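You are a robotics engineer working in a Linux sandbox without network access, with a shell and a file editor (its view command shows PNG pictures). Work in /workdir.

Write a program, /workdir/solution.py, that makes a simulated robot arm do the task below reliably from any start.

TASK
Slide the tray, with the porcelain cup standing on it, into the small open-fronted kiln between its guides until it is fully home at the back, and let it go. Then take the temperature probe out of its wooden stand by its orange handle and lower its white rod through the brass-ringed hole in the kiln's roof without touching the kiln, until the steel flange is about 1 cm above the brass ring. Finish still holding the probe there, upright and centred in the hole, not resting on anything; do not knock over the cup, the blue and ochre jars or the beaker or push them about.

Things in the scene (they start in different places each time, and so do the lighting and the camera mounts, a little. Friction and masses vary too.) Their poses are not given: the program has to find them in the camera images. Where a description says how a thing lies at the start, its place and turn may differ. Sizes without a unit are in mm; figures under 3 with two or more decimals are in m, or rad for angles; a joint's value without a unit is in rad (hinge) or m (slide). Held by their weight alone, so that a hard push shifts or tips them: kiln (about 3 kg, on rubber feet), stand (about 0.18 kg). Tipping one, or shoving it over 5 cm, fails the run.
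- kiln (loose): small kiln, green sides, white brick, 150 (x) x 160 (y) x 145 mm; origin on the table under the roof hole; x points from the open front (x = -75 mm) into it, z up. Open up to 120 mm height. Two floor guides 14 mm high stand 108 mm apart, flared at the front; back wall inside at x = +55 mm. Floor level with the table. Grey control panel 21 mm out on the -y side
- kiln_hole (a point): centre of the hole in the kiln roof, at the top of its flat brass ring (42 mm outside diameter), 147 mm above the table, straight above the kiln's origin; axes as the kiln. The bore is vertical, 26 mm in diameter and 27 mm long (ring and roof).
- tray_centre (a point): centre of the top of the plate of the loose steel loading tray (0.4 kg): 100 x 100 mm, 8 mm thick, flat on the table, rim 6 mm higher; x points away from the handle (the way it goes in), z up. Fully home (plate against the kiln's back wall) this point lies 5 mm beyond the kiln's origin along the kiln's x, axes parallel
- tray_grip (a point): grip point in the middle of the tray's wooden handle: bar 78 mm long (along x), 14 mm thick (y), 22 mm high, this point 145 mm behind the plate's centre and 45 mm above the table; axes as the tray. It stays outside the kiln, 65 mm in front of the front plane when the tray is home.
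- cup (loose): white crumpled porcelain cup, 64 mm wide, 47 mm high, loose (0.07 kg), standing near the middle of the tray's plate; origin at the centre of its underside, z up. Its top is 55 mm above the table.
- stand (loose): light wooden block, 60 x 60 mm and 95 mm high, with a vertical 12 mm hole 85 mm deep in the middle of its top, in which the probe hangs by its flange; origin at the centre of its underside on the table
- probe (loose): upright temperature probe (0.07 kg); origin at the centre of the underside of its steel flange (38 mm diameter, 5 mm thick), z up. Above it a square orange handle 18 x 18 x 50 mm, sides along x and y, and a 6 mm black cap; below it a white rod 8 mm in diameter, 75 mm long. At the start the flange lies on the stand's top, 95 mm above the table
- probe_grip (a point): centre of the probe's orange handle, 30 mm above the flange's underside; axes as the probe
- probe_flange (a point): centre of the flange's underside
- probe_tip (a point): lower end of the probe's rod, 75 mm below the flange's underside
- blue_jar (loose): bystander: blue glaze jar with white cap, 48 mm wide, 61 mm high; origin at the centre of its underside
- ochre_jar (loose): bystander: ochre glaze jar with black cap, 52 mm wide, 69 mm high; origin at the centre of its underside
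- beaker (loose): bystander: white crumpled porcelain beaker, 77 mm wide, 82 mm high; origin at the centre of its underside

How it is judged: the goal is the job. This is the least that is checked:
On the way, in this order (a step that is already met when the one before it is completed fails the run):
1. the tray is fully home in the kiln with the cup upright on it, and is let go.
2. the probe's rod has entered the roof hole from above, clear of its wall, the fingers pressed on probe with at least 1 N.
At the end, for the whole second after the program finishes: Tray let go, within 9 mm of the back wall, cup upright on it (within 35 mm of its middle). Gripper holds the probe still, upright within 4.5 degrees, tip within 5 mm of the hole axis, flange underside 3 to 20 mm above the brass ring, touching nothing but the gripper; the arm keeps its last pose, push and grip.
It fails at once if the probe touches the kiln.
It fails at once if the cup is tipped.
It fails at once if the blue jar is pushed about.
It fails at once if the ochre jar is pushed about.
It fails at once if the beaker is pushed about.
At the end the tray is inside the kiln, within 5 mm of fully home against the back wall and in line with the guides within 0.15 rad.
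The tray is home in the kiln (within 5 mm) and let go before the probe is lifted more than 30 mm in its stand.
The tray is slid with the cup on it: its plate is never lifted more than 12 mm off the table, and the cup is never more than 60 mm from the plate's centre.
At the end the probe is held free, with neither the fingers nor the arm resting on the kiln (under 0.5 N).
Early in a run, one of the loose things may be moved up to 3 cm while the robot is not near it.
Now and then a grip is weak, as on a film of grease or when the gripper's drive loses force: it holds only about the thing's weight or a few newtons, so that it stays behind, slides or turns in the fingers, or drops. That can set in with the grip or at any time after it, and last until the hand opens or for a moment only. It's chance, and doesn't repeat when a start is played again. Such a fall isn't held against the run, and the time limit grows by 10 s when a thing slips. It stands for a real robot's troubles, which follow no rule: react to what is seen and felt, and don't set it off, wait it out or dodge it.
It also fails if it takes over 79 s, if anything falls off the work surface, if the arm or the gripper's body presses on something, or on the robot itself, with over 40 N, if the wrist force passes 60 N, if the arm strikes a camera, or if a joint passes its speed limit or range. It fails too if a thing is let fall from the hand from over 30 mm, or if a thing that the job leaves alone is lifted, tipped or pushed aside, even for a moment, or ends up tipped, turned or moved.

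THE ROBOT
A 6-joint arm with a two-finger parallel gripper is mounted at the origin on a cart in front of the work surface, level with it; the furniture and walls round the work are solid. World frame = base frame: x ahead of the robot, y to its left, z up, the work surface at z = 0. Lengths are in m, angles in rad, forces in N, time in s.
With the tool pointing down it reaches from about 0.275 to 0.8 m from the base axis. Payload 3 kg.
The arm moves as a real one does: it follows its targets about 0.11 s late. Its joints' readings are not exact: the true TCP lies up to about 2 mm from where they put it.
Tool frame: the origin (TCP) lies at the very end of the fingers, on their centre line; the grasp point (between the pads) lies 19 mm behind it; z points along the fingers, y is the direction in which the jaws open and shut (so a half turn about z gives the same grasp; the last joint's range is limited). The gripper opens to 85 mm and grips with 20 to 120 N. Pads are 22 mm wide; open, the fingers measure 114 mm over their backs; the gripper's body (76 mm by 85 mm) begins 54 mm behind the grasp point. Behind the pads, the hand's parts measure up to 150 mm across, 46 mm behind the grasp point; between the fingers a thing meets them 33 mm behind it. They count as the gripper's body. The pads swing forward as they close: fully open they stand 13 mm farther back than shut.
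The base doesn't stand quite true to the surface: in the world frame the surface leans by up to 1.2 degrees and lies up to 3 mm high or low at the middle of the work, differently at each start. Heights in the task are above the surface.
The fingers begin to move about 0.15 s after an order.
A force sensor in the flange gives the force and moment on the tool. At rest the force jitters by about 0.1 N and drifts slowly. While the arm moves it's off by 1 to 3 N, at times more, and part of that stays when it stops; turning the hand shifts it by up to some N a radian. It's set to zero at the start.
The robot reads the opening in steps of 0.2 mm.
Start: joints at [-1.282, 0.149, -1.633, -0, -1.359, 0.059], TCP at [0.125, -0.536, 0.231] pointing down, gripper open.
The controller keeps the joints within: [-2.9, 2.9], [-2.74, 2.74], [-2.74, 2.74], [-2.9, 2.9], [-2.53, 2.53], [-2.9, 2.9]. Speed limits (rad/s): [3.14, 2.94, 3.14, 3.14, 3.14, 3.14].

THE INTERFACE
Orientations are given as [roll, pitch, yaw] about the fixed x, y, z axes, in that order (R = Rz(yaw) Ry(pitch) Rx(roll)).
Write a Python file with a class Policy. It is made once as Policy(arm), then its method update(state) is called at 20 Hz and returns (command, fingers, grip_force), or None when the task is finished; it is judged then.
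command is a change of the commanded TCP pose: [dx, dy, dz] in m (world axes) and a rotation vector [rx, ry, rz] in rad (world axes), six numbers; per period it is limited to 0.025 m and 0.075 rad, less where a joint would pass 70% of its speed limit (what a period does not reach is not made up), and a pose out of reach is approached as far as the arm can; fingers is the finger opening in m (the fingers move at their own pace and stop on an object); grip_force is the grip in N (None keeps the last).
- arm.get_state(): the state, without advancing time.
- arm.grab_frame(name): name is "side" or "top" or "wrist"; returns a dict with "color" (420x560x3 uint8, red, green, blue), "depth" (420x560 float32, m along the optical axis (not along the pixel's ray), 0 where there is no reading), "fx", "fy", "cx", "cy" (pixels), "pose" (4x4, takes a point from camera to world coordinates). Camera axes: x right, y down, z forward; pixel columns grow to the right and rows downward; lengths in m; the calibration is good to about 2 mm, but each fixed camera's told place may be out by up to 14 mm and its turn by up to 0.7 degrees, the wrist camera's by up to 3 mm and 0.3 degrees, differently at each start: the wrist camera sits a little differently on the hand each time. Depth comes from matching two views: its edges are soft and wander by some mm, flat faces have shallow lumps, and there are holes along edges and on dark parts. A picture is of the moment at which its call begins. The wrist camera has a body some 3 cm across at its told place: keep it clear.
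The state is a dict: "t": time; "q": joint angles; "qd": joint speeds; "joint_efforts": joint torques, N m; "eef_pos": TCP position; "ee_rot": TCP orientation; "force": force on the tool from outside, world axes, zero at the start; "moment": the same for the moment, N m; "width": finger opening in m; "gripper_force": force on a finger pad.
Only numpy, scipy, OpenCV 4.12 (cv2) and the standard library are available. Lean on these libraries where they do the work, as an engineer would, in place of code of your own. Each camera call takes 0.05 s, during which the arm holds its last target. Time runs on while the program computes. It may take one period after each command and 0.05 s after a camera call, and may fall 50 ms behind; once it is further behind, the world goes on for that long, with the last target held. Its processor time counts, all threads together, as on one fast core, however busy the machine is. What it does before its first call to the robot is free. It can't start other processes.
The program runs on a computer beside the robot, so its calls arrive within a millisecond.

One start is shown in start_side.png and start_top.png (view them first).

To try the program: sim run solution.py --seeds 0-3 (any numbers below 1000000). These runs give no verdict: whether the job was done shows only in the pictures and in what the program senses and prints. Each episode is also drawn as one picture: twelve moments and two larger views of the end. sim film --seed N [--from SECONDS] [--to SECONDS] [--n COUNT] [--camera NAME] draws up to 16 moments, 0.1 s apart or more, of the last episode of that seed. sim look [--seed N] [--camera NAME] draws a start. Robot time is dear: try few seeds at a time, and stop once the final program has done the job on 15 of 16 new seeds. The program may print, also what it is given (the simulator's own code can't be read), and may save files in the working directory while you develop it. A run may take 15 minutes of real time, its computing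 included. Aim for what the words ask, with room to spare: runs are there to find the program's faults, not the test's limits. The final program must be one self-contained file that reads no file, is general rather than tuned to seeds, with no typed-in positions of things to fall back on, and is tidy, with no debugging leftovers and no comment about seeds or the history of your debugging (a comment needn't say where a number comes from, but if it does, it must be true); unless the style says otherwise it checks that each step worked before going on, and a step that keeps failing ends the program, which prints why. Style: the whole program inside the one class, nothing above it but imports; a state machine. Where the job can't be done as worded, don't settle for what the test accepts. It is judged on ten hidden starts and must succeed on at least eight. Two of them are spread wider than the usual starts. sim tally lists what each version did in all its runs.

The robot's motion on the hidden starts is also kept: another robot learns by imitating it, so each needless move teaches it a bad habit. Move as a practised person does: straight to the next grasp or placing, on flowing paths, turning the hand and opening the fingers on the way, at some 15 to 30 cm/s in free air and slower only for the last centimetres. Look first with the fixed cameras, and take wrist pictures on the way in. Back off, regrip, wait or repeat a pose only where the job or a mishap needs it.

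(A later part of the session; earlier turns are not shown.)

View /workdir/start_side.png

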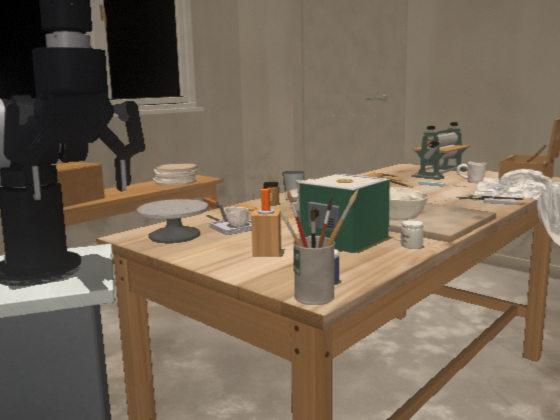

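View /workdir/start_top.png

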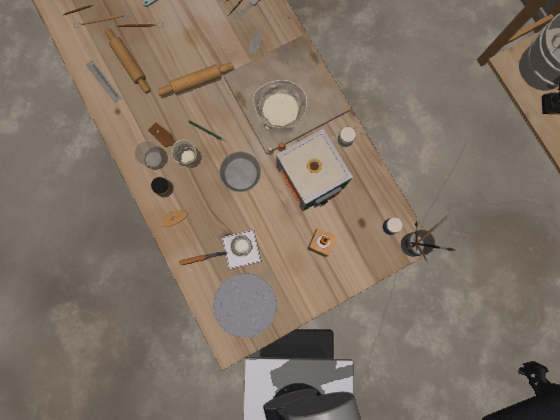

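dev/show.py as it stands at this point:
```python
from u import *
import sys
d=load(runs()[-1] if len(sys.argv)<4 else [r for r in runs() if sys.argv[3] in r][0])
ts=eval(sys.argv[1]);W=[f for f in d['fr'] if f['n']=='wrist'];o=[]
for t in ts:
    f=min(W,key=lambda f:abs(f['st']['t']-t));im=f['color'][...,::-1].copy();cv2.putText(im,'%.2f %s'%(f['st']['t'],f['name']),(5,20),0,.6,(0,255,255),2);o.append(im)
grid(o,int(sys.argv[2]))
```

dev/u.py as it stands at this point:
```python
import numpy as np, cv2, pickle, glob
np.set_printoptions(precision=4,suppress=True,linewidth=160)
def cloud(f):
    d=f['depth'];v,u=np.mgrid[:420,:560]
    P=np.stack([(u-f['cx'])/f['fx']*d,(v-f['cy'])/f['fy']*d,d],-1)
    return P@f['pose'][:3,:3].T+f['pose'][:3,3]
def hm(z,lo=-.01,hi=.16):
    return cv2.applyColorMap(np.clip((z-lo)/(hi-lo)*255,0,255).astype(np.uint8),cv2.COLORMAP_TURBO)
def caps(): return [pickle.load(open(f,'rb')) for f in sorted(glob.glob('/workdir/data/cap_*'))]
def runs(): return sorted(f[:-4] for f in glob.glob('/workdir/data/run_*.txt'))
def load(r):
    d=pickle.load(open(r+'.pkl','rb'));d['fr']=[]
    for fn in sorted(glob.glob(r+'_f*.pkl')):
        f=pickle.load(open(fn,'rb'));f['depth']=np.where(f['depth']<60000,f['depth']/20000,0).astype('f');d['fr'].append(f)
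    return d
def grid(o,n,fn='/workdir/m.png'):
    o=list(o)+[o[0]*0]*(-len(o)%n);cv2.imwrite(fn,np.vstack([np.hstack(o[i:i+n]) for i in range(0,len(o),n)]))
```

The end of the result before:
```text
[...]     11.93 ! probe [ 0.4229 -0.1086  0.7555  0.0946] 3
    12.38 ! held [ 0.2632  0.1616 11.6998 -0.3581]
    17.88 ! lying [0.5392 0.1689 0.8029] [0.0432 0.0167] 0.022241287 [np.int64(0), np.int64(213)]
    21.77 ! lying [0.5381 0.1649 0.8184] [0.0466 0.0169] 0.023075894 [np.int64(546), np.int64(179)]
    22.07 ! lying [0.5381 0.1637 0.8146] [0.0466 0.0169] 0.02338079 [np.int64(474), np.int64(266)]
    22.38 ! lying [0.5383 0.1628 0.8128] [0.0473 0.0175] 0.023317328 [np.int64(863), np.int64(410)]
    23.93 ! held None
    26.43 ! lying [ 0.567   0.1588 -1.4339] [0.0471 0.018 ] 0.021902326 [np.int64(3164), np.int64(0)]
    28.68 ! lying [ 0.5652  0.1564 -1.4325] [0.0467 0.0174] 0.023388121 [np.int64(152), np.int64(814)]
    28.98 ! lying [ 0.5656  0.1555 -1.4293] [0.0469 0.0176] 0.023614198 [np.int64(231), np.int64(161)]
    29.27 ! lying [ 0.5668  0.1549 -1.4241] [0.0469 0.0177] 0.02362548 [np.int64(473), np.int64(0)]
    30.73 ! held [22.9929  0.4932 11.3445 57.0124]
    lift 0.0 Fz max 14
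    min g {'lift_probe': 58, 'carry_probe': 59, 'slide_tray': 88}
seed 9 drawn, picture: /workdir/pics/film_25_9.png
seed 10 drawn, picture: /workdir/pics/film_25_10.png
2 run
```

```bash
cd /workdir/dev; awk '$1>12.5 && $1<15.2' ../data/run_16971025180.txt;awk '$1>30 ' ../data/run_17030208894.txt | cut -c1-150; python3 show.py "[17.9,21.77,22.07,22.38,26.4,28.68,29.27,30.73,33,35,37,40]" 4 17030208894; python3 - <<'E'
from u import *
d=pickle.load(open('../data/run_17030208894.pkl','rb'))
for st,n,p,s,op in d['log'][::8]:
    if st['t']>17: print('%.1f'%st['t'],n,p.round(3),((s-st['eef_pos'])*1e3).round(),st['q'].round(2),abs(st['qd']).max().round(2),st['force'].round(0),round(st['width'],4))
E
```

View /workdir/m.png

View /workdir/pics/film_25_9.png

```text
12.61 probe fit [ 0.4666 -0.0432  0.4722] 8.536288339731668
13.26 ! probe [ 0.4635 -0.0432  0.4735  0.095 ] 1
13.26 STATE grip_probe
13.71 ! held [ 0.2236  0.1196 11.4307 -0.1244]
13.71 STATE lift_probe
13.91 STATE set_probe_down
14.01 held [-0.0276 -0.0147 11.2612 -0.5071] 4.089230373501778 [ 0.7252 -0.0495  0.147 ]
14.11 STATE regrip_probe
14.46 probe fit [ 0.4627 -0.0444  0.4904] 0.3737077799832736
14.66 STATE grip_probe
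15.11 ! held [ 1.0379  0.0114 11.533  -0.2357]
15.11 STATE lift_probe
30.73 ! held [22.9929  0.4932 11.3445 57.0124]
30.73 STATE carry_probe
31.07 held [23.1072  0.4268 11.2915 57.2928] 62.84816265106201 [ 0.6592 -0.1379  0.147 ]
31.27 held [22.9757  0.4398 11.3559 57.0264] 62.8067672252655 [ 0.6592 -0.1379  0.147 ]
31.48 held [23.2127  0.4609 11.335  57.3601] 62.79991865158081 [ 0.6592 -0.1379  0.147 ]
31.68 held [23.064   0.4633 11.2528 57.1851] 62.7727210521698 [ 0.6592 -0.1379  0.147 ]
31.88 held [23.0589  0.4376 11.3582 57.1436] 62.68420100212097 [ 0.6592 -0.1379  0.147 ]
32.08 held [23.2895  0.4044 11.3732 57.2321] 62.681379318237305 [ 0.6592 -0.1379  0.147 ]
32.27 held [23.1487  0.4001 11.3341 57.2542] 62.69529104232788 [ 0.6592 -0.1379  0.147 ]
32.48 held [23.1549  0.3879 11.3201 57.2552] 62.70033001899719 [ 0.6592 -0.1379  0.147 ]
32.67 held [23.0231  0.4761 11.3107 57.1323] 62.70305156707764 [ 0.6592 -0.1379  0.147 ]
32.88 held [23.0528  0.3894 11.3542 57.0994] 62.7042031288147 [ 0.6592 -0.1379  0.147 ]
33.08 held [23.1627  0.372  11.2755 57.2959] 62.7096426486969 [ 0.6592 -0.1379  0.147 ]
33.27 held [22.9364  0.4331 11.2542 57.1478] 62.70632743835449 [ 0.6592 -0.1379  0.147 ]
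33.48 held [22.9965  0.4343 11.2882 57.0382] 62.68785238265991 [ 0.6592 -0.1379  0.147 ]
33.67 held [22.9087  0.3486 11.3154 56.9659] 62.66711354255676 [ 0.6592 -0.1379  0.147 ]
33.88 held [22.95    0.3978 11.3385 56.9905] 62.63250231742859 [ 0.6592 -0.1379  0.147 ]
34.08 held [23.0882  0.3879 11.3941 57.0121] 62.69413232803345 [ 0.6592 -0.1379  0.147 ]
34.27 held [23.0536  0.4433 11.2317 57.2145] 62.722556591033936 [ 0.6592 -0.1379  0.147 ]
34.48 held [23.2275  0.4392 11.4039 57.146 ] 62.733235359191895 [ 0.6592 -0.1379  0.147 ]
34.67 held [23.2715  0.3514 11.4644 57.1637] 62.750011682510376 [ 0.6592 -0.1379  0.147 ]
34.88 held [23.0456  0.4805 11.2628 57.1336] 62.75802254676819 [ 0.6592 -0.1379  0.147 ]
35.08 held [23.4265  0.3902 11.3887 57.2904] 62.76113033294678 [ 0.6592 -0.1379  0.147 ]
35.27 held [23.4145  0.4594 11.5256 57.1209] 62.76306867599487 [ 0.6592 -0.1379  0.147 ]
35.48 held [23.0806  0.3589 11.3013 57.1285] 62.78229475021362 [ 0.6592 -0.1379  0.147 ]
35.67 held [23.2633  0.3591 11.2537 57.3198] 62.7926766872406 [ 0.6592 -0.1379  0.147 ]
35.88 held [23.0249  0.5135 11.3052 57.0633] 62.793177366256714 [ 0.6592 -0.1379  0.147 ]
36.08 held [23.0567  0.4224 11.3136 57.0925] 62.792809009552 [ 0.6592 -0.1379  0.147 ]
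36.27 held [23.0498  0.4235 11.2079 57.201 ] 62.794543504714966 [ 0.6592 -0.1379  0.147 ]
36.48 held [23.1377  0.4244 11.3236 57.0852] 62.794668674468994 [ 0.6592 -0.1379  0.147 ]
36.67 held [23.3257  0.3863 11.2191 57.4509] 62.79482960700989 [ 0.6592 -0.1379  0.147 ]
36.88 held [22.9611  0.3917 11.1104 57.2385] 62.794944047927856 [ 0.6592 -0.1379  0.147 ]
37.08 held [23.2088  0.4121 11.3099 57.1953] 62.794861793518066 [ 0.6592 -0.1379  0.147 ]
37.27 held [23.0469  0.3938 11.3925 56.9061] 62.795151472091675 [ 0.6592 -0.1379  0.147 ]
37.48 held [22.963   0.4462 11.2816 56.9503] 62.78799533843994 [ 0.6592 -0.1379  0.147 ]
37.67 held [23.1411  0.4096 11.321  57.0888] 62.787888050079346 [ 0.6592 -0.1379  0.147 ]
37.88 held [23.2273  0.4423 11.2805 57.3249] 62.78711557388306 [ 0.6592 -0.1379  0.147 ]
38.08 held [23.2989  0.386  11.3088 57.3256] 62.7876341342926 [ 0.6592 -0.1379  0.147 ]
38.27 held [23.226   0.3983 11.3902 57.1395] 62.787816524505615 [ 0.6592 -0.1379  0.147 ]
38.48 held [22.9957  0.3266 11.3484 56.9617] 62.78773784637451 [ 0.6592 -0.1379  0.147 ]
38.67 held [23.1066  0.3831 11.319  57.1321] 62.78756260871887 [ 0.6592 -0.1379  0.147 ]
38.88 held [22.9834  0.3441 11.3105 57.0024] 62.7897834777832 [ 0.6592 -0.1379  0.147 ]
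39.08 held [23.1419  0.4019 11.2979 57.0725] 62.801828384399414 [ 0.6592 -0.1379  0.147 ]
39.27 held [23.0223  0.403  11.2262 57.0929] 62.801198959350586 [ 0.6592 -0.1379  0.147 ]
39.48 held [23.0631  0.4166 11.2876 57.0459] 62.80108094215393 [ 0.6592 -0.1379  0.147 ]
39.67 held [23.1275  0.4043 11.1854 57.2191] 62.80080199241638 [ 0.6592 -0.1379  0.147 ]
39.88 held [23.1238  0.4848 11.3786 56.9233] 62.801116704940796 [ 0.6592 -0.1379  0.147 ]
40.08 held [23.0764  0.4359 11.2683 57.0459] 62.80611991882324 [ 0.6592 -0.1379  0.147 ]
40.27 held [23.1189  0.3822 11.2937 57.2051] 62.802783250808716 [ 0.6592 -0.1379  0.147 ]
40.48 held [23.1623  0.498  11.34   57.1194] 62.801867723464966 [ 0.6592 -0.1379  0.147 ]
40.67 held [23.0591  0.407  11.2723 57.1179] 62.80224323272705 [ 0.6592 -0.1379  0.147 ]
40.88 held [23.0804  0.3956 11.3269 57.0007] 62.8020966053009 [ 0.6592 -0.1379  0.147 ]
17.1 find_probe [ 0.456  0.04   0.288  2.147 -0.   ] [ 1. -1. 17.] [ 0.14 -0.08 -1.79  0.01 -1.46 -2.09] 0.53 [ 1. -0.  1.] 0.0459
17.5 find_probe [0.456 0.04  0.29  2.087 0.   ] [ 1. -1.  2.] [ 0.14 -0.09 -1.76  0.01 -1.49 -1.95] 0.06 [ 2. -0. -1.] 0.0459
18.0 pick_up_probe [ 0.456  0.04   0.29   2.066 -0.003] [ 0. -0. -0.] [ 0.14 -0.09 -1.76  0.01 -1.49 -1.94] 0.03 [ 3. -1. -0.] 0.0459
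18.4 pick_up_probe [ 0.463  0.05   0.29   1.719 -0.05 ] [ 3.  6. -5.] [ 0.14 -0.09 -1.74  0.03 -1.5  -1.76] 0.94 [ 2. -1.  0.] 0.0459
18.8 pick_up_probe [ 0.472  0.065  0.289  1.215 -0.118] [ 4.  7. -5.] [ 0.12 -0.08 -1.73  0.1  -1.48 -1.3 ] 1.2 [ 2. -2. -1.] 0.0459
19.2 pick_up_probe [ 0.481  0.079  0.288  0.71  -0.187] [ 2. 11. -6.] [ 0.12 -0.12 -1.77  0.12 -1.39 -0.79] 1.32 [ 1. -2.  0.] 0.0459
19.6 pick_up_probe [ 0.491  0.094  0.285  0.206 -0.255] [ 2.  9. -6.] [ 0.19 -0.18 -1.84  0.07 -1.27 -0.21] 1.54 [ 1. -2. -0.] 0.0459
20.0 pick_up_probe [ 0.5    0.108  0.282 -0.298 -0.323] [ 2.  9. -8.] [ 0.32 -0.2  -1.89 -0.11 -1.19  0.47] 1.73 [ 0. -3. -0.] 0.0459
20.4 pick_up_probe [ 0.509  0.123  0.276 -0.803 -0.392] [ 4. 10. -7.] [ 0.45 -0.12 -1.87 -0.31 -1.23  1.16] 1.59 [ 0. -2. -1.] 0.0459
20.8 pick_up_probe [ 0.518  0.137  0.268 -1.307 -0.46 ] [ 3. 10. -8.] [ 0.53  0.07 -1.72 -0.41 -1.41  1.73] 1.25 [-0. -2. -1.] 0.0459
21.2 pick_up_probe [ 0.528  0.152  0.256 -1.812 -0.529] [  2.   8. -13.] [ 0.54  0.31 -1.48 -0.4  -1.64  2.19] 1.02 [-1. -1.  0.] 0.0459
21.6 pick_up_probe [ 0.536  0.165  0.228 -2.272 -0.591] [  2.   5. -20.] [ 0.49  0.56 -1.2  -0.28 -1.87  2.59] 0.88 [1. 0. 1.] 0.0459
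22.0 pick_up_probe [ 0.54   0.167  0.122  0.302 -0.6  ] [ -3.   3. -48.] [ 0.47  0.68 -1.19 -0.24 -1.81  2.69] 0.91 [ 1. -0.  0.] 0.0459
22.5 pick_up_probe [ 0.54   0.166  0.042  0.806 -0.6  ] [ -1.   4. -21.] [ 0.59  0.62 -1.54 -0.46 -1.39  2.38] 0.73 [-0. -1.  0.] 0.0459
22.9 pick_up_probe [ 0.541  0.166  0.022  0.814 -0.6  ] [-3.  5. -9.] [ 0.64  0.46 -1.87 -0.69 -1.03  2.12] 0.92 [-6.  1. 23.] 0.0459
23.3 pick_up_probe [ 0.541  0.166  0.009  0.815 -0.6  ] [-3. -0. -5.] [ 0.58  0.28 -2.18 -0.99 -0.6   1.85] 1.13 [-0. -2.  0.] 0.0459
23.7 pick_up_probe [ 0.541  0.166  0.009  0.815 -0.6  ] [-3.  0. -3.] [ 0.39  0.16 -2.34 -1.1  -0.17  1.33] 2.05 [ 1. -1. -1.] 0.0177
24.1 find_probe [ 0.539  0.161  0.007  0.815 -0.6  ] [-2.  3. -1.] [ 0.36  0.15 -2.3  -0.39 -0.13  0.46] 2.1 [ 2. -2. -1.] 0.006
24.5 find_probe [ 0.539  0.161  0.038  0.815 -0.598] [-1.  5. 23.] [ 0.35  0.13 -2.28 -0.17 -0.17  0.22] 0.3 [ 1. -2. -1.] 0.0459
24.9 find_probe [ 0.539  0.161  0.144  0.815 -0.552] [-2.  7. 42.] [ 0.35 -0.05 -2.23 -0.09 -0.42  0.14] 0.85 [ 2. -2. -0.] 0.0459
25.3 find_probe [ 0.539  0.161  0.252  0.815 -0.358] [-3.  8. 38.] [ 0.38 -0.14 -2.04 -0.12 -0.8   0.14] 1.15 [ 1. -3. -1.] 0.0459
25.7 find_probe [ 0.539  0.161  0.29   0.815 -0.039] [-4.  7. -4.] [ 0.45  0.03 -1.68 -0.23 -1.29  0.14] 0.84 [ 0. -3.  0.] 0.0459
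26.1 find_probe [0.539 0.161 0.29  0.815 0.   ] [-3.  7. -4.] [ 0.48  0.14 -1.57 -0.28 -1.43  0.14] 0.03 [ 2. -3. -0.] 0.0459
26.6 pick_up_probe [ 0.539  0.161  0.29   0.776 -0.014] [-2.  4. -2.] [ 0.48  0.14 -1.57 -0.28 -1.43  0.14] 0.06 [ 2. -3.  0.] 0.0459
27.0 pick_up_probe [ 0.544  0.16   0.289  0.406 -0.146] [ 1.  2. -3.] [ 0.48  0.14 -1.57 -0.28 -1.43  0.37] 1.09 [ 0. -2.  0.] 0.0459
27.4 pick_up_probe [ 0.55   0.159  0.286 -0.074 -0.316] [-1.  4. -5.] [ 0.49  0.14 -1.58 -0.31 -1.4   0.9 ] 1.38 [-0. -2. -0.] 0.0459
27.8 pick_up_probe [ 0.556  0.158  0.279 -0.554 -0.487] [-0.  5. -5.] [ 0.54  0.19 -1.57 -0.42 -1.43  1.47] 1.38 [-0. -2. -0.] 0.0459
28.2 pick_up_probe [ 0.562  0.158  0.263 -1.033 -0.657] [ -0.   4. -10.] [ 0.57  0.36 -1.45 -0.51 -1.58  1.99] 1.17 [-1. -1.  1.] 0.0459
28.6 pick_up_probe [ 0.567  0.157  0.214 -1.433 -0.8  ] [ -2.   0. -33.] [ 0.57  0.61 -1.22 -0.52 -1.81  2.41] 0.82 [-0. -0.  1.] 0.0459
29.1 pick_up_probe [ 0.567  0.158  0.094  0.843 -0.8  ] [ -1.   5. -34.] [ 0.62  0.64 -1.45 -0.61 -1.54  2.44] 0.76 [-0. -1. -2.] 0.0459
29.5 pick_up_probe [ 0.567  0.153  0.036 -1.15  -0.8  ] [ -4.   3. -14.] [ 0.65  0.52 -1.82 -0.85 -1.11  2.34] 0.27 [-2. -2. -4.] 0.0459
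29.9 pick_up_probe [ 0.566  0.152  0.02  -1.419 -0.8  ] [ -5.  -1. -10.] [ 0.61  0.77 -1.47 -0.61 -1.42  2.54] 1.04 [-0. -0.  0.] 0.0459
30.3 pick_up_probe [ 0.566  0.152  0.011 -1.424 -0.8  ] [-3.  2. -3.] [ 0.56  0.91 -1.27 -0.48 -1.58  2.66] 0.03 [ 0. -0.  0.] 0.0459
30.7 carry_probe [ 0.566  0.152  0.012 -1.424 -0.8  ] [-3.  4. -1.] [ 0.55  0.91 -1.27 -0.48 -1.58  2.66] 0.01 [-2.  0.  3.] 0.0164
31.2 carry_probe [ 0.566  0.152  0.086 -1.424 -0.8  ] [-2.  4. 39.] [ 0.55  0.87 -1.26 -0.48 -1.62  2.64] 0.28 [-0. -0. -3.] 0.0164
31.8 carry_probe [ 0.566  0.152  0.219 -1.391 -0.781] [-1.  4. 39.] [ 0.55  0.71 -1.22 -0.49 -1.79  2.55] 0.24 [ 0. -0. -1.] 0.0164
32.3 carry_probe [ 0.566  0.152  0.295 -0.92  -0.51 ] [-3.  5. 10.] [ 0.54  0.48 -1.27 -0.49 -1.76  2.18] 1.22 [-0. -1. -1.] 0.0164
32.8 carry_probe [ 0.567  0.149  0.309 -0.423 -0.224] [-2.  4. -4.] [ 0.47  0.33 -1.34 -0.34 -1.63  1.56] 1.25 [ 0. -0. -0.] 0.0164
33.4 carry_probe [0.577 0.118 0.316 0.101 0.078] [ 2. -6. -7.] [ 0.38  0.37 -1.23 -0.22 -1.72  0.88] 1.02 [-1. -1. -0.] 0.0164
33.9 carry_probe [0.597 0.055 0.32  0.625 0.38 ] [  7. -24.  -7.] [ 0.33  0.49 -1.11 -0.3  -1.84  0.29] 1.32 [ 1. -3. -1.] 0.0164
34.4 carry_probe [ 0.625 -0.033  0.321  1.12   0.666] [  8. -29.  -5.] [ 0.31  0.53 -1.17 -0.58 -1.79 -0.28] 0.92 [ 1. -2.  0.] 0.0164
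35.0 carry_probe [ 0.654 -0.124  0.311  1.603  0.944] [  5. -19. -10.] [ 0.25  0.36 -1.56 -0.96 -1.41 -0.62] 0.73 [ 2. -1.  1.] 0.0164
35.5 carry_probe [ 0.659 -0.141  0.266  1.694  0.997] [ -3.   5. -32.] [ 0.19  0.26 -1.83 -1.24 -1.15 -0.6 ] 0.27 [ 2. -1.  2.] 0.0164
36.0 carry_probe [ 0.659 -0.141  0.261  1.694  0.998] [-3.  5. -2.] [ 0.19  0.3  -1.85 -1.27 -1.12 -0.55] 0.0 [ 2. -2.  2.] 0.0164
36.6 carry_probe [ 0.659 -0.141  0.261  1.694  0.998] [-3.  5. -1.] [ 0.19  0.3  -1.86 -1.27 -1.12 -0.55] 0.0 [ 2. -2.  2.] 0.0164
37.1 carry_probe [ 0.659 -0.141  0.261  1.694  0.998] [-3.  5. -1.] [ 0.19  0.3  -1.86 -1.27 -1.12 -0.55] 0.0 [ 2. -2.  2.] 0.0164
37.6 carry_probe [ 0.659 -0.141  0.261  1.694  0.997] [-3.  5. -2.] [ 0.19  0.3  -1.86 -1.27 -1.12 -0.55] 0.0 [ 2. -1.  2.] 0.0164
38.2 carry_probe [ 0.659 -0.141  0.261  1.694  0.998] [-3.  5. -2.] [ 0.19  0.3  -1.86 -1.27 -1.12 -0.55] 0.0 [ 2. -1.  2.] 0.0164
38.7 carry_probe [ 0.659 -0.141  0.261  1.694  0.997] [-3.  5. -2.] [ 0.19  0.3  -1.86 -1.27 -1.12 -0.55] 0.0 [ 2. -1.  2.] 0.0164
39.2 carry_probe [ 0.659 -0.141  0.261  1.694  0.997] [-3.  4. -1.] [ 0.19  0.3  -1.86 -1.27 -1.12 -0.55] 0.03 [ 2. -1.  1.] 0.0164
39.8 carry_probe [ 0.659 -0.141  0.261  1.694  0.996] [-3.  4. -1.] [ 0.19  0.3  -1.86 -1.27 -1.12 -0.55] 0.0 [ 2. -1.  1.] 0.0164
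40.3 carry_probe [ 0.659 -0.141  0.261  1.694  0.996] [-2.  5. -1.] [ 0.19  0.3  -1.86 -1.26 -1.12 -0.55] 0.01 [ 3. -2.  1.] 0.0164
40.8 carry_probe [ 0.659 -0.141  0.261  1.694  0.996] [-2.  5. -1.] [ 0.19  0.3  -1.86 -1.26 -1.12 -0.55] 0.0 [ 3. -1.  1.] 0.0164
```

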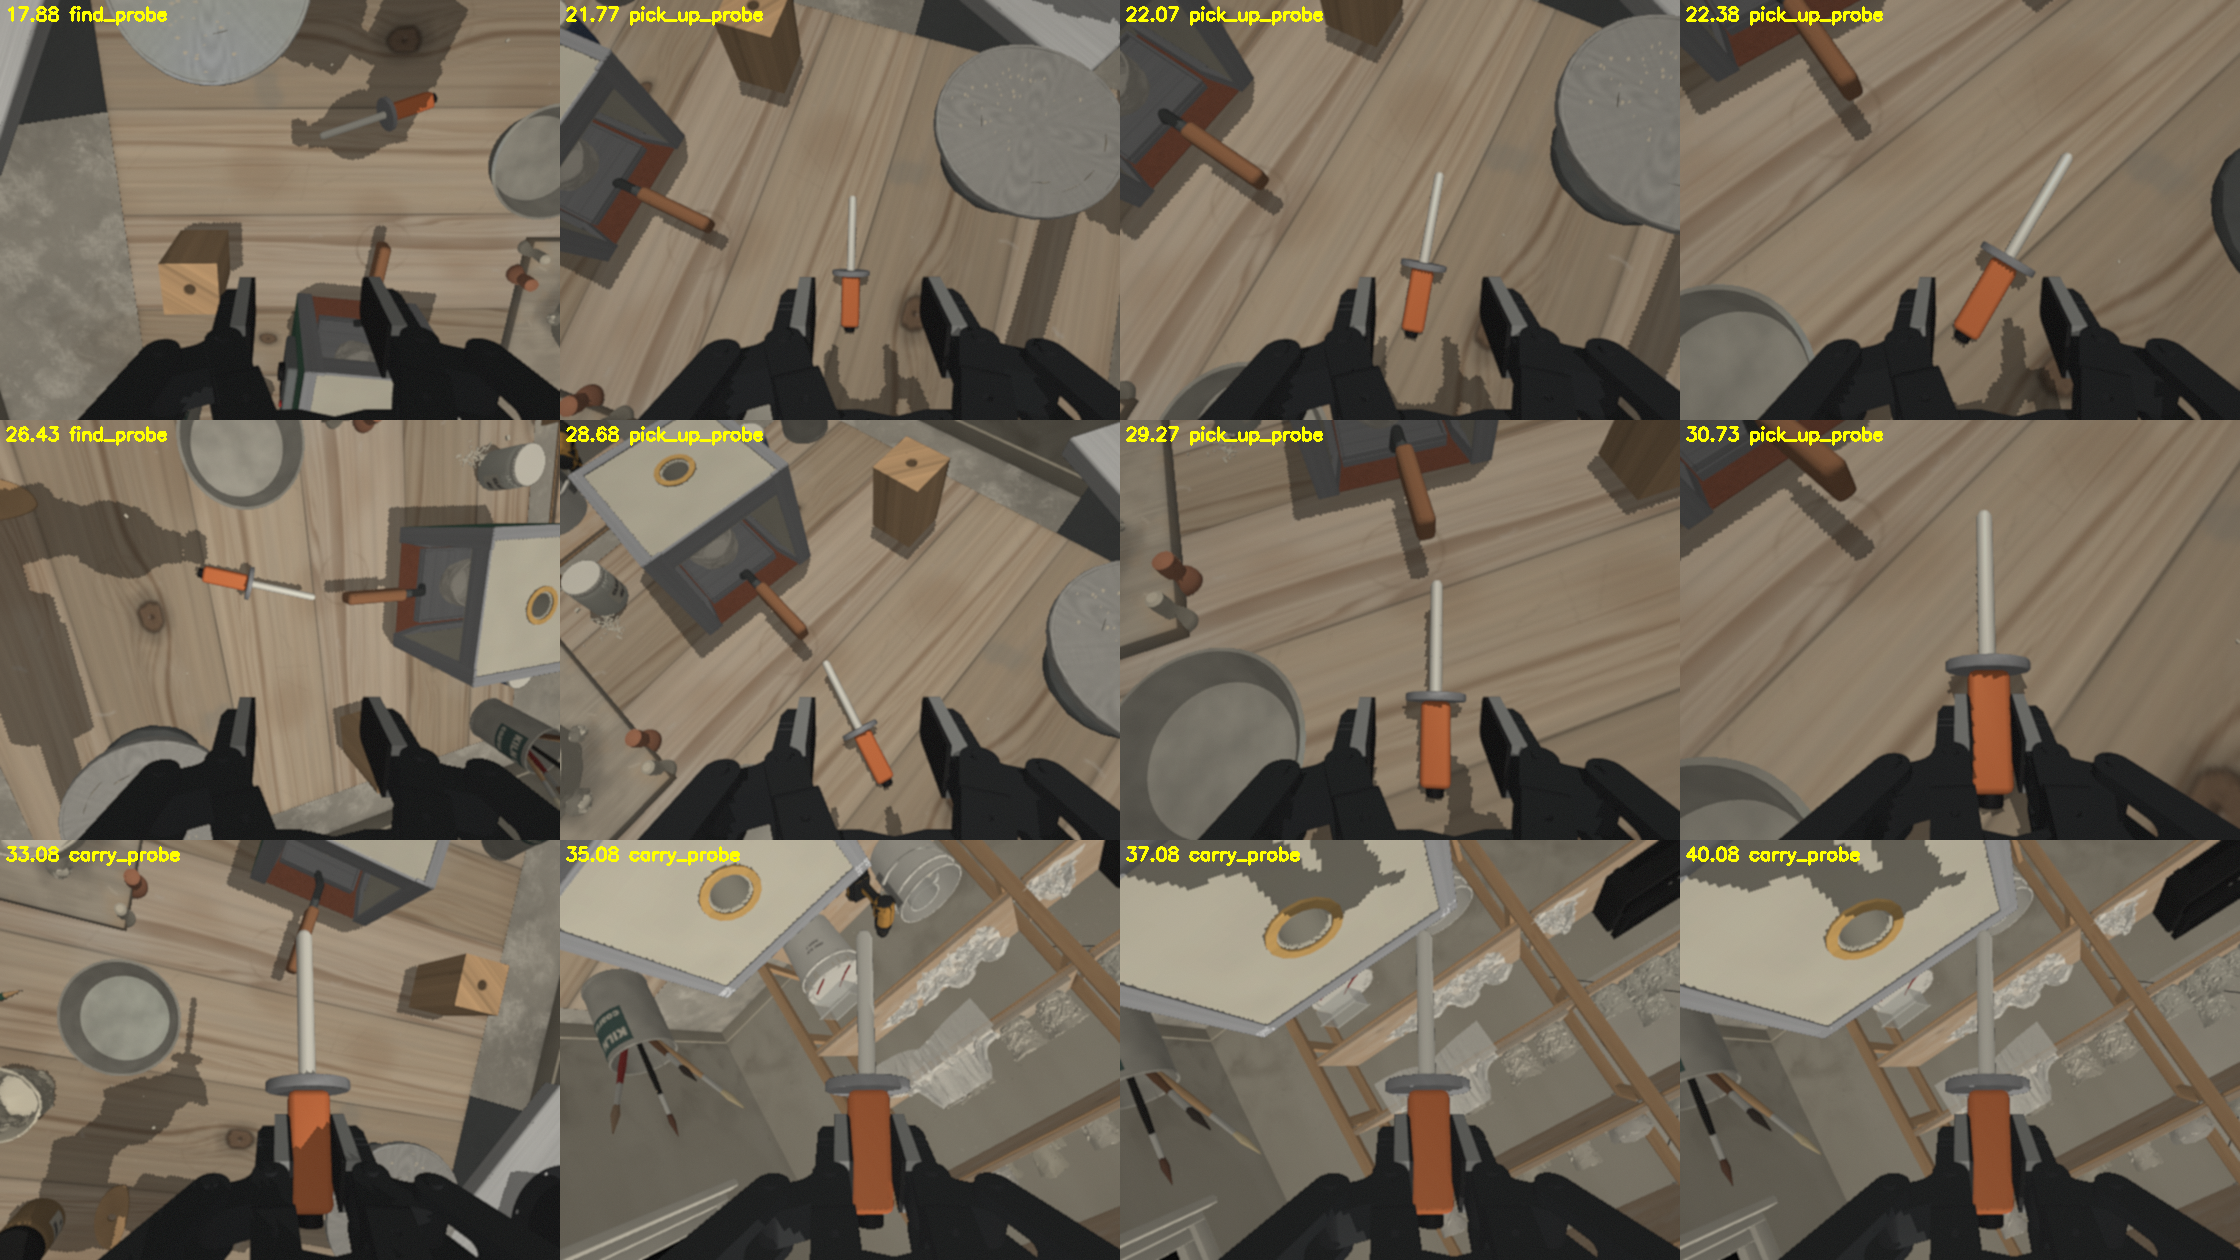

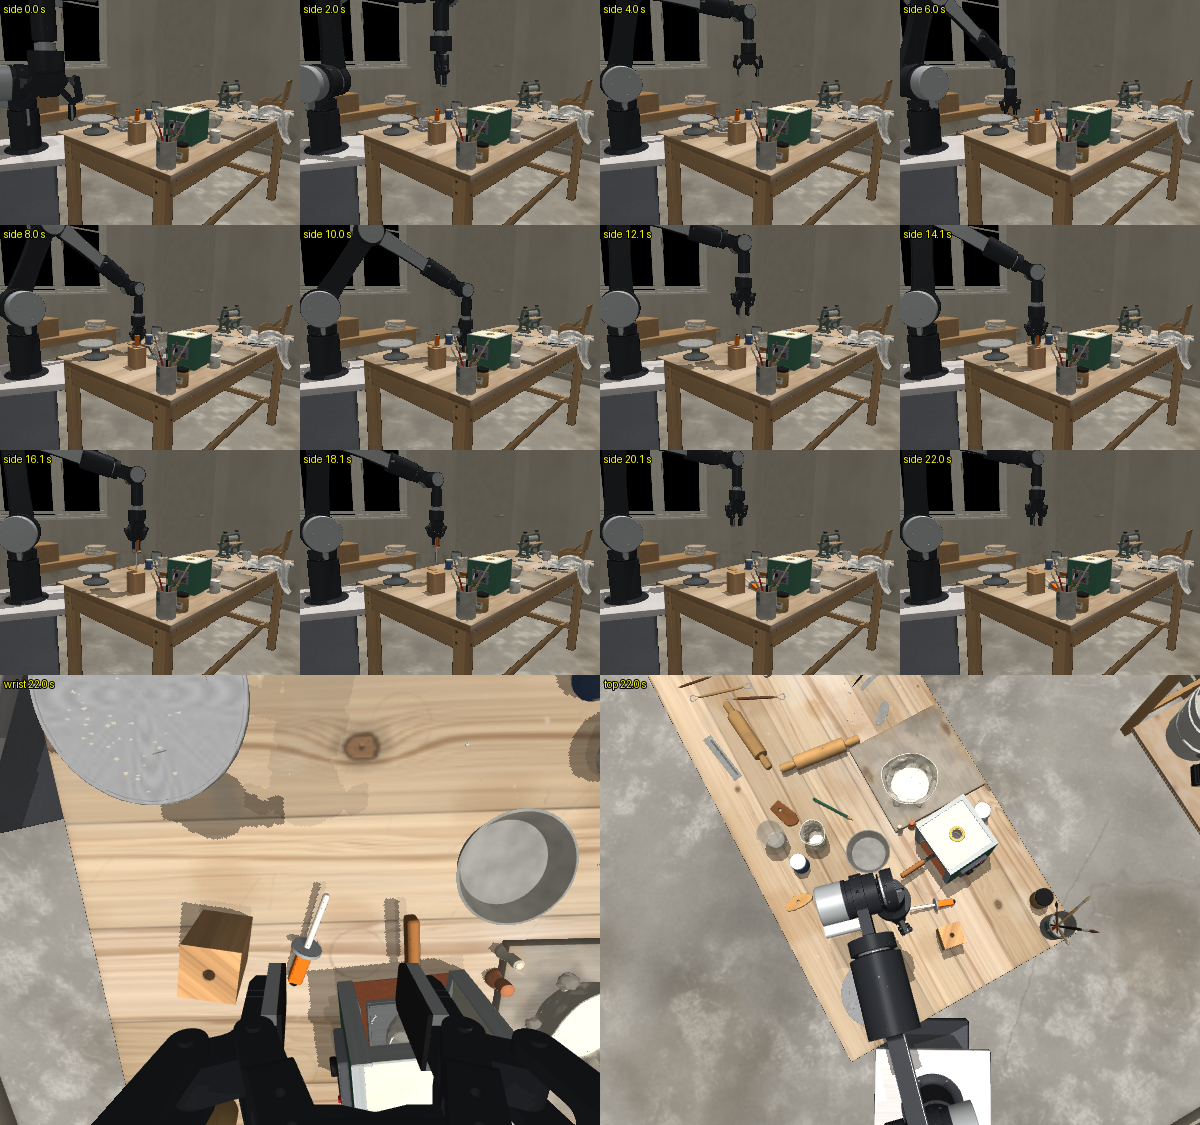

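```bash
cd /workdir/dev; for f in ../data/run_1646*.txt ../data/run_1647*.txt ../data/run_169*.txt; do echo $f; grep -h "scene" $f | cut -c1-45; grep " held \[" $f | grep -v '!' | tail -1 | sed 's/.*\] .* \[/[/'; grep "probe fit" $f; done; grep -n "probe" ../data/run_16971025180.txt | head -12;  python3 show.py "[11.9,12.1,12.36,12.61]" 4 16971025180
```

View /workdir/m.png

```text
../data/run_16465237611.txt
5.37 ! scene [ 0.6501 -0.1517  5.153 ] [ 0.54
[ 0.6492 -0.1518  0.1481]
10.57 probe fit [ 0.4477 -0.1561  0.1182] 0.6576695428103918
10.82 probe fit [ 0.4479 -0.1563  0.1547] 0.365776152198636
11.07 probe fit [ 0.4486 -0.1561  0.1603] 0.2817359789689282
11.32 probe fit [ 0.4491 -0.1561  1.6844] 0.33752524968698894
11.57 probe fit [ 0.4489 -0.1559  0.1446] 0.25899392904979
../data/run_16469750892.txt
5.46 ! scene [ 0.6746 -0.0456  5.1549] [ 0.56
[ 0.6738 -0.0455  0.1474]
11.01 probe fit [ 0.4645 -0.1153  0.3371] 0.7214199857582738
11.26 probe fit [ 0.4639 -0.115   0.3806] 0.941922065032672
11.51 probe fit [ 0.4642 -0.1147  0.3441] 0.350413480583626
11.76 probe fit [ 0.4643 -0.1145  0.3354] 0.18291255381204496
../data/run_16471473095.txt
5.92 ! scene [ 0.6629 -0.1506  5.2082] [ 0.49
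[ 0.6622 -0.1519  0.1478]
11.92 probe fit [ 0.4118 -0.1126  0.3407] 0.9542048980916914
12.17 probe fit [ 0.4122 -0.1124  0.3087] 0.9278619286972929
12.42 probe fit [ 0.4124 -0.1124  0.3245] 0.177442808945869
12.67 probe fit [ 0.4127 -0.1123  0.3042] 0.14053349772120927
12.92 probe fit [ 0.4128 -0.1124  0.3164] 0.22486828562063663
../data/run_16472548108.txt
5.32 ! scene [ 0.6554 -0.1625  5.1187] [ 0.52
[ 0.6551 -0.1638  0.1469]
10.57 probe fit [ 0.4051 -0.1579 -0.0332] 0.8048127795893676
10.82 probe fit [ 0.4048 -0.1579 -0.0787] 0.21586304288301367
11.07 probe fit [ 0.4052 -0.1574 -0.068 ] 0.25126557831409585
11.32 probe fit [ 0.4055 -0.1571  1.4926] 0.2528449504276185
11.57 probe fit [ 0.4056 -0.1573 -0.0845] 0.3301849648359265
13.42 probe fit [ 0.405  -0.1572 -0.0817] 0.3254785970603405
../data/run_16971025180.txt
6.11 ! scene [ 0.7252 -0.0495  5.3197] [ 0.46
[ 0.7252 -0.0495  0.147 ]
11.61 probe fit [ 0.4635 -0.0432  0.4735] 1.3024420779510784
11.86 probe fit [ 0.4639 -0.0447  0.411 ] 8.925880134616293
12.11 probe fit [ 0.4653 -0.0438  0.6467] 7.159136906070074
12.36 probe fit [ 0.4671 -0.0443  0.2791] 6.448947010964241
12.61 probe fit [ 0.4666 -0.0432  0.4722] 8.536288339731668
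14.46 probe fit [ 0.4627 -0.0444  0.4904] 0.3737077799832736
5:0.00 probe score 0.12714694440364838
15:6.11 probe score 0.13073427975177765
31:10.41 STATE reach_probe
34:11.61 probe fit [ 0.4635 -0.0432  0.4735] 1.3024420779510784
35:11.86 probe fit [ 0.4639 -0.0447  0.411 ] 8.925880134616293
36:12.11 probe fit [ 0.4653 -0.0438  0.6467] 7.159136906070074
37:12.36 probe fit [ 0.4671 -0.0443  0.2791] 6.448947010964241
38:12.61 probe fit [ 0.4666 -0.0432  0.4722] 8.536288339731668
39:13.26 ! probe [ 0.4635 -0.0432  0.4735  0.095 ] 1
40:13.26 STATE grip_probe
42:13.71 STATE lift_probe
43:13.91 STATE set_probe_down
```

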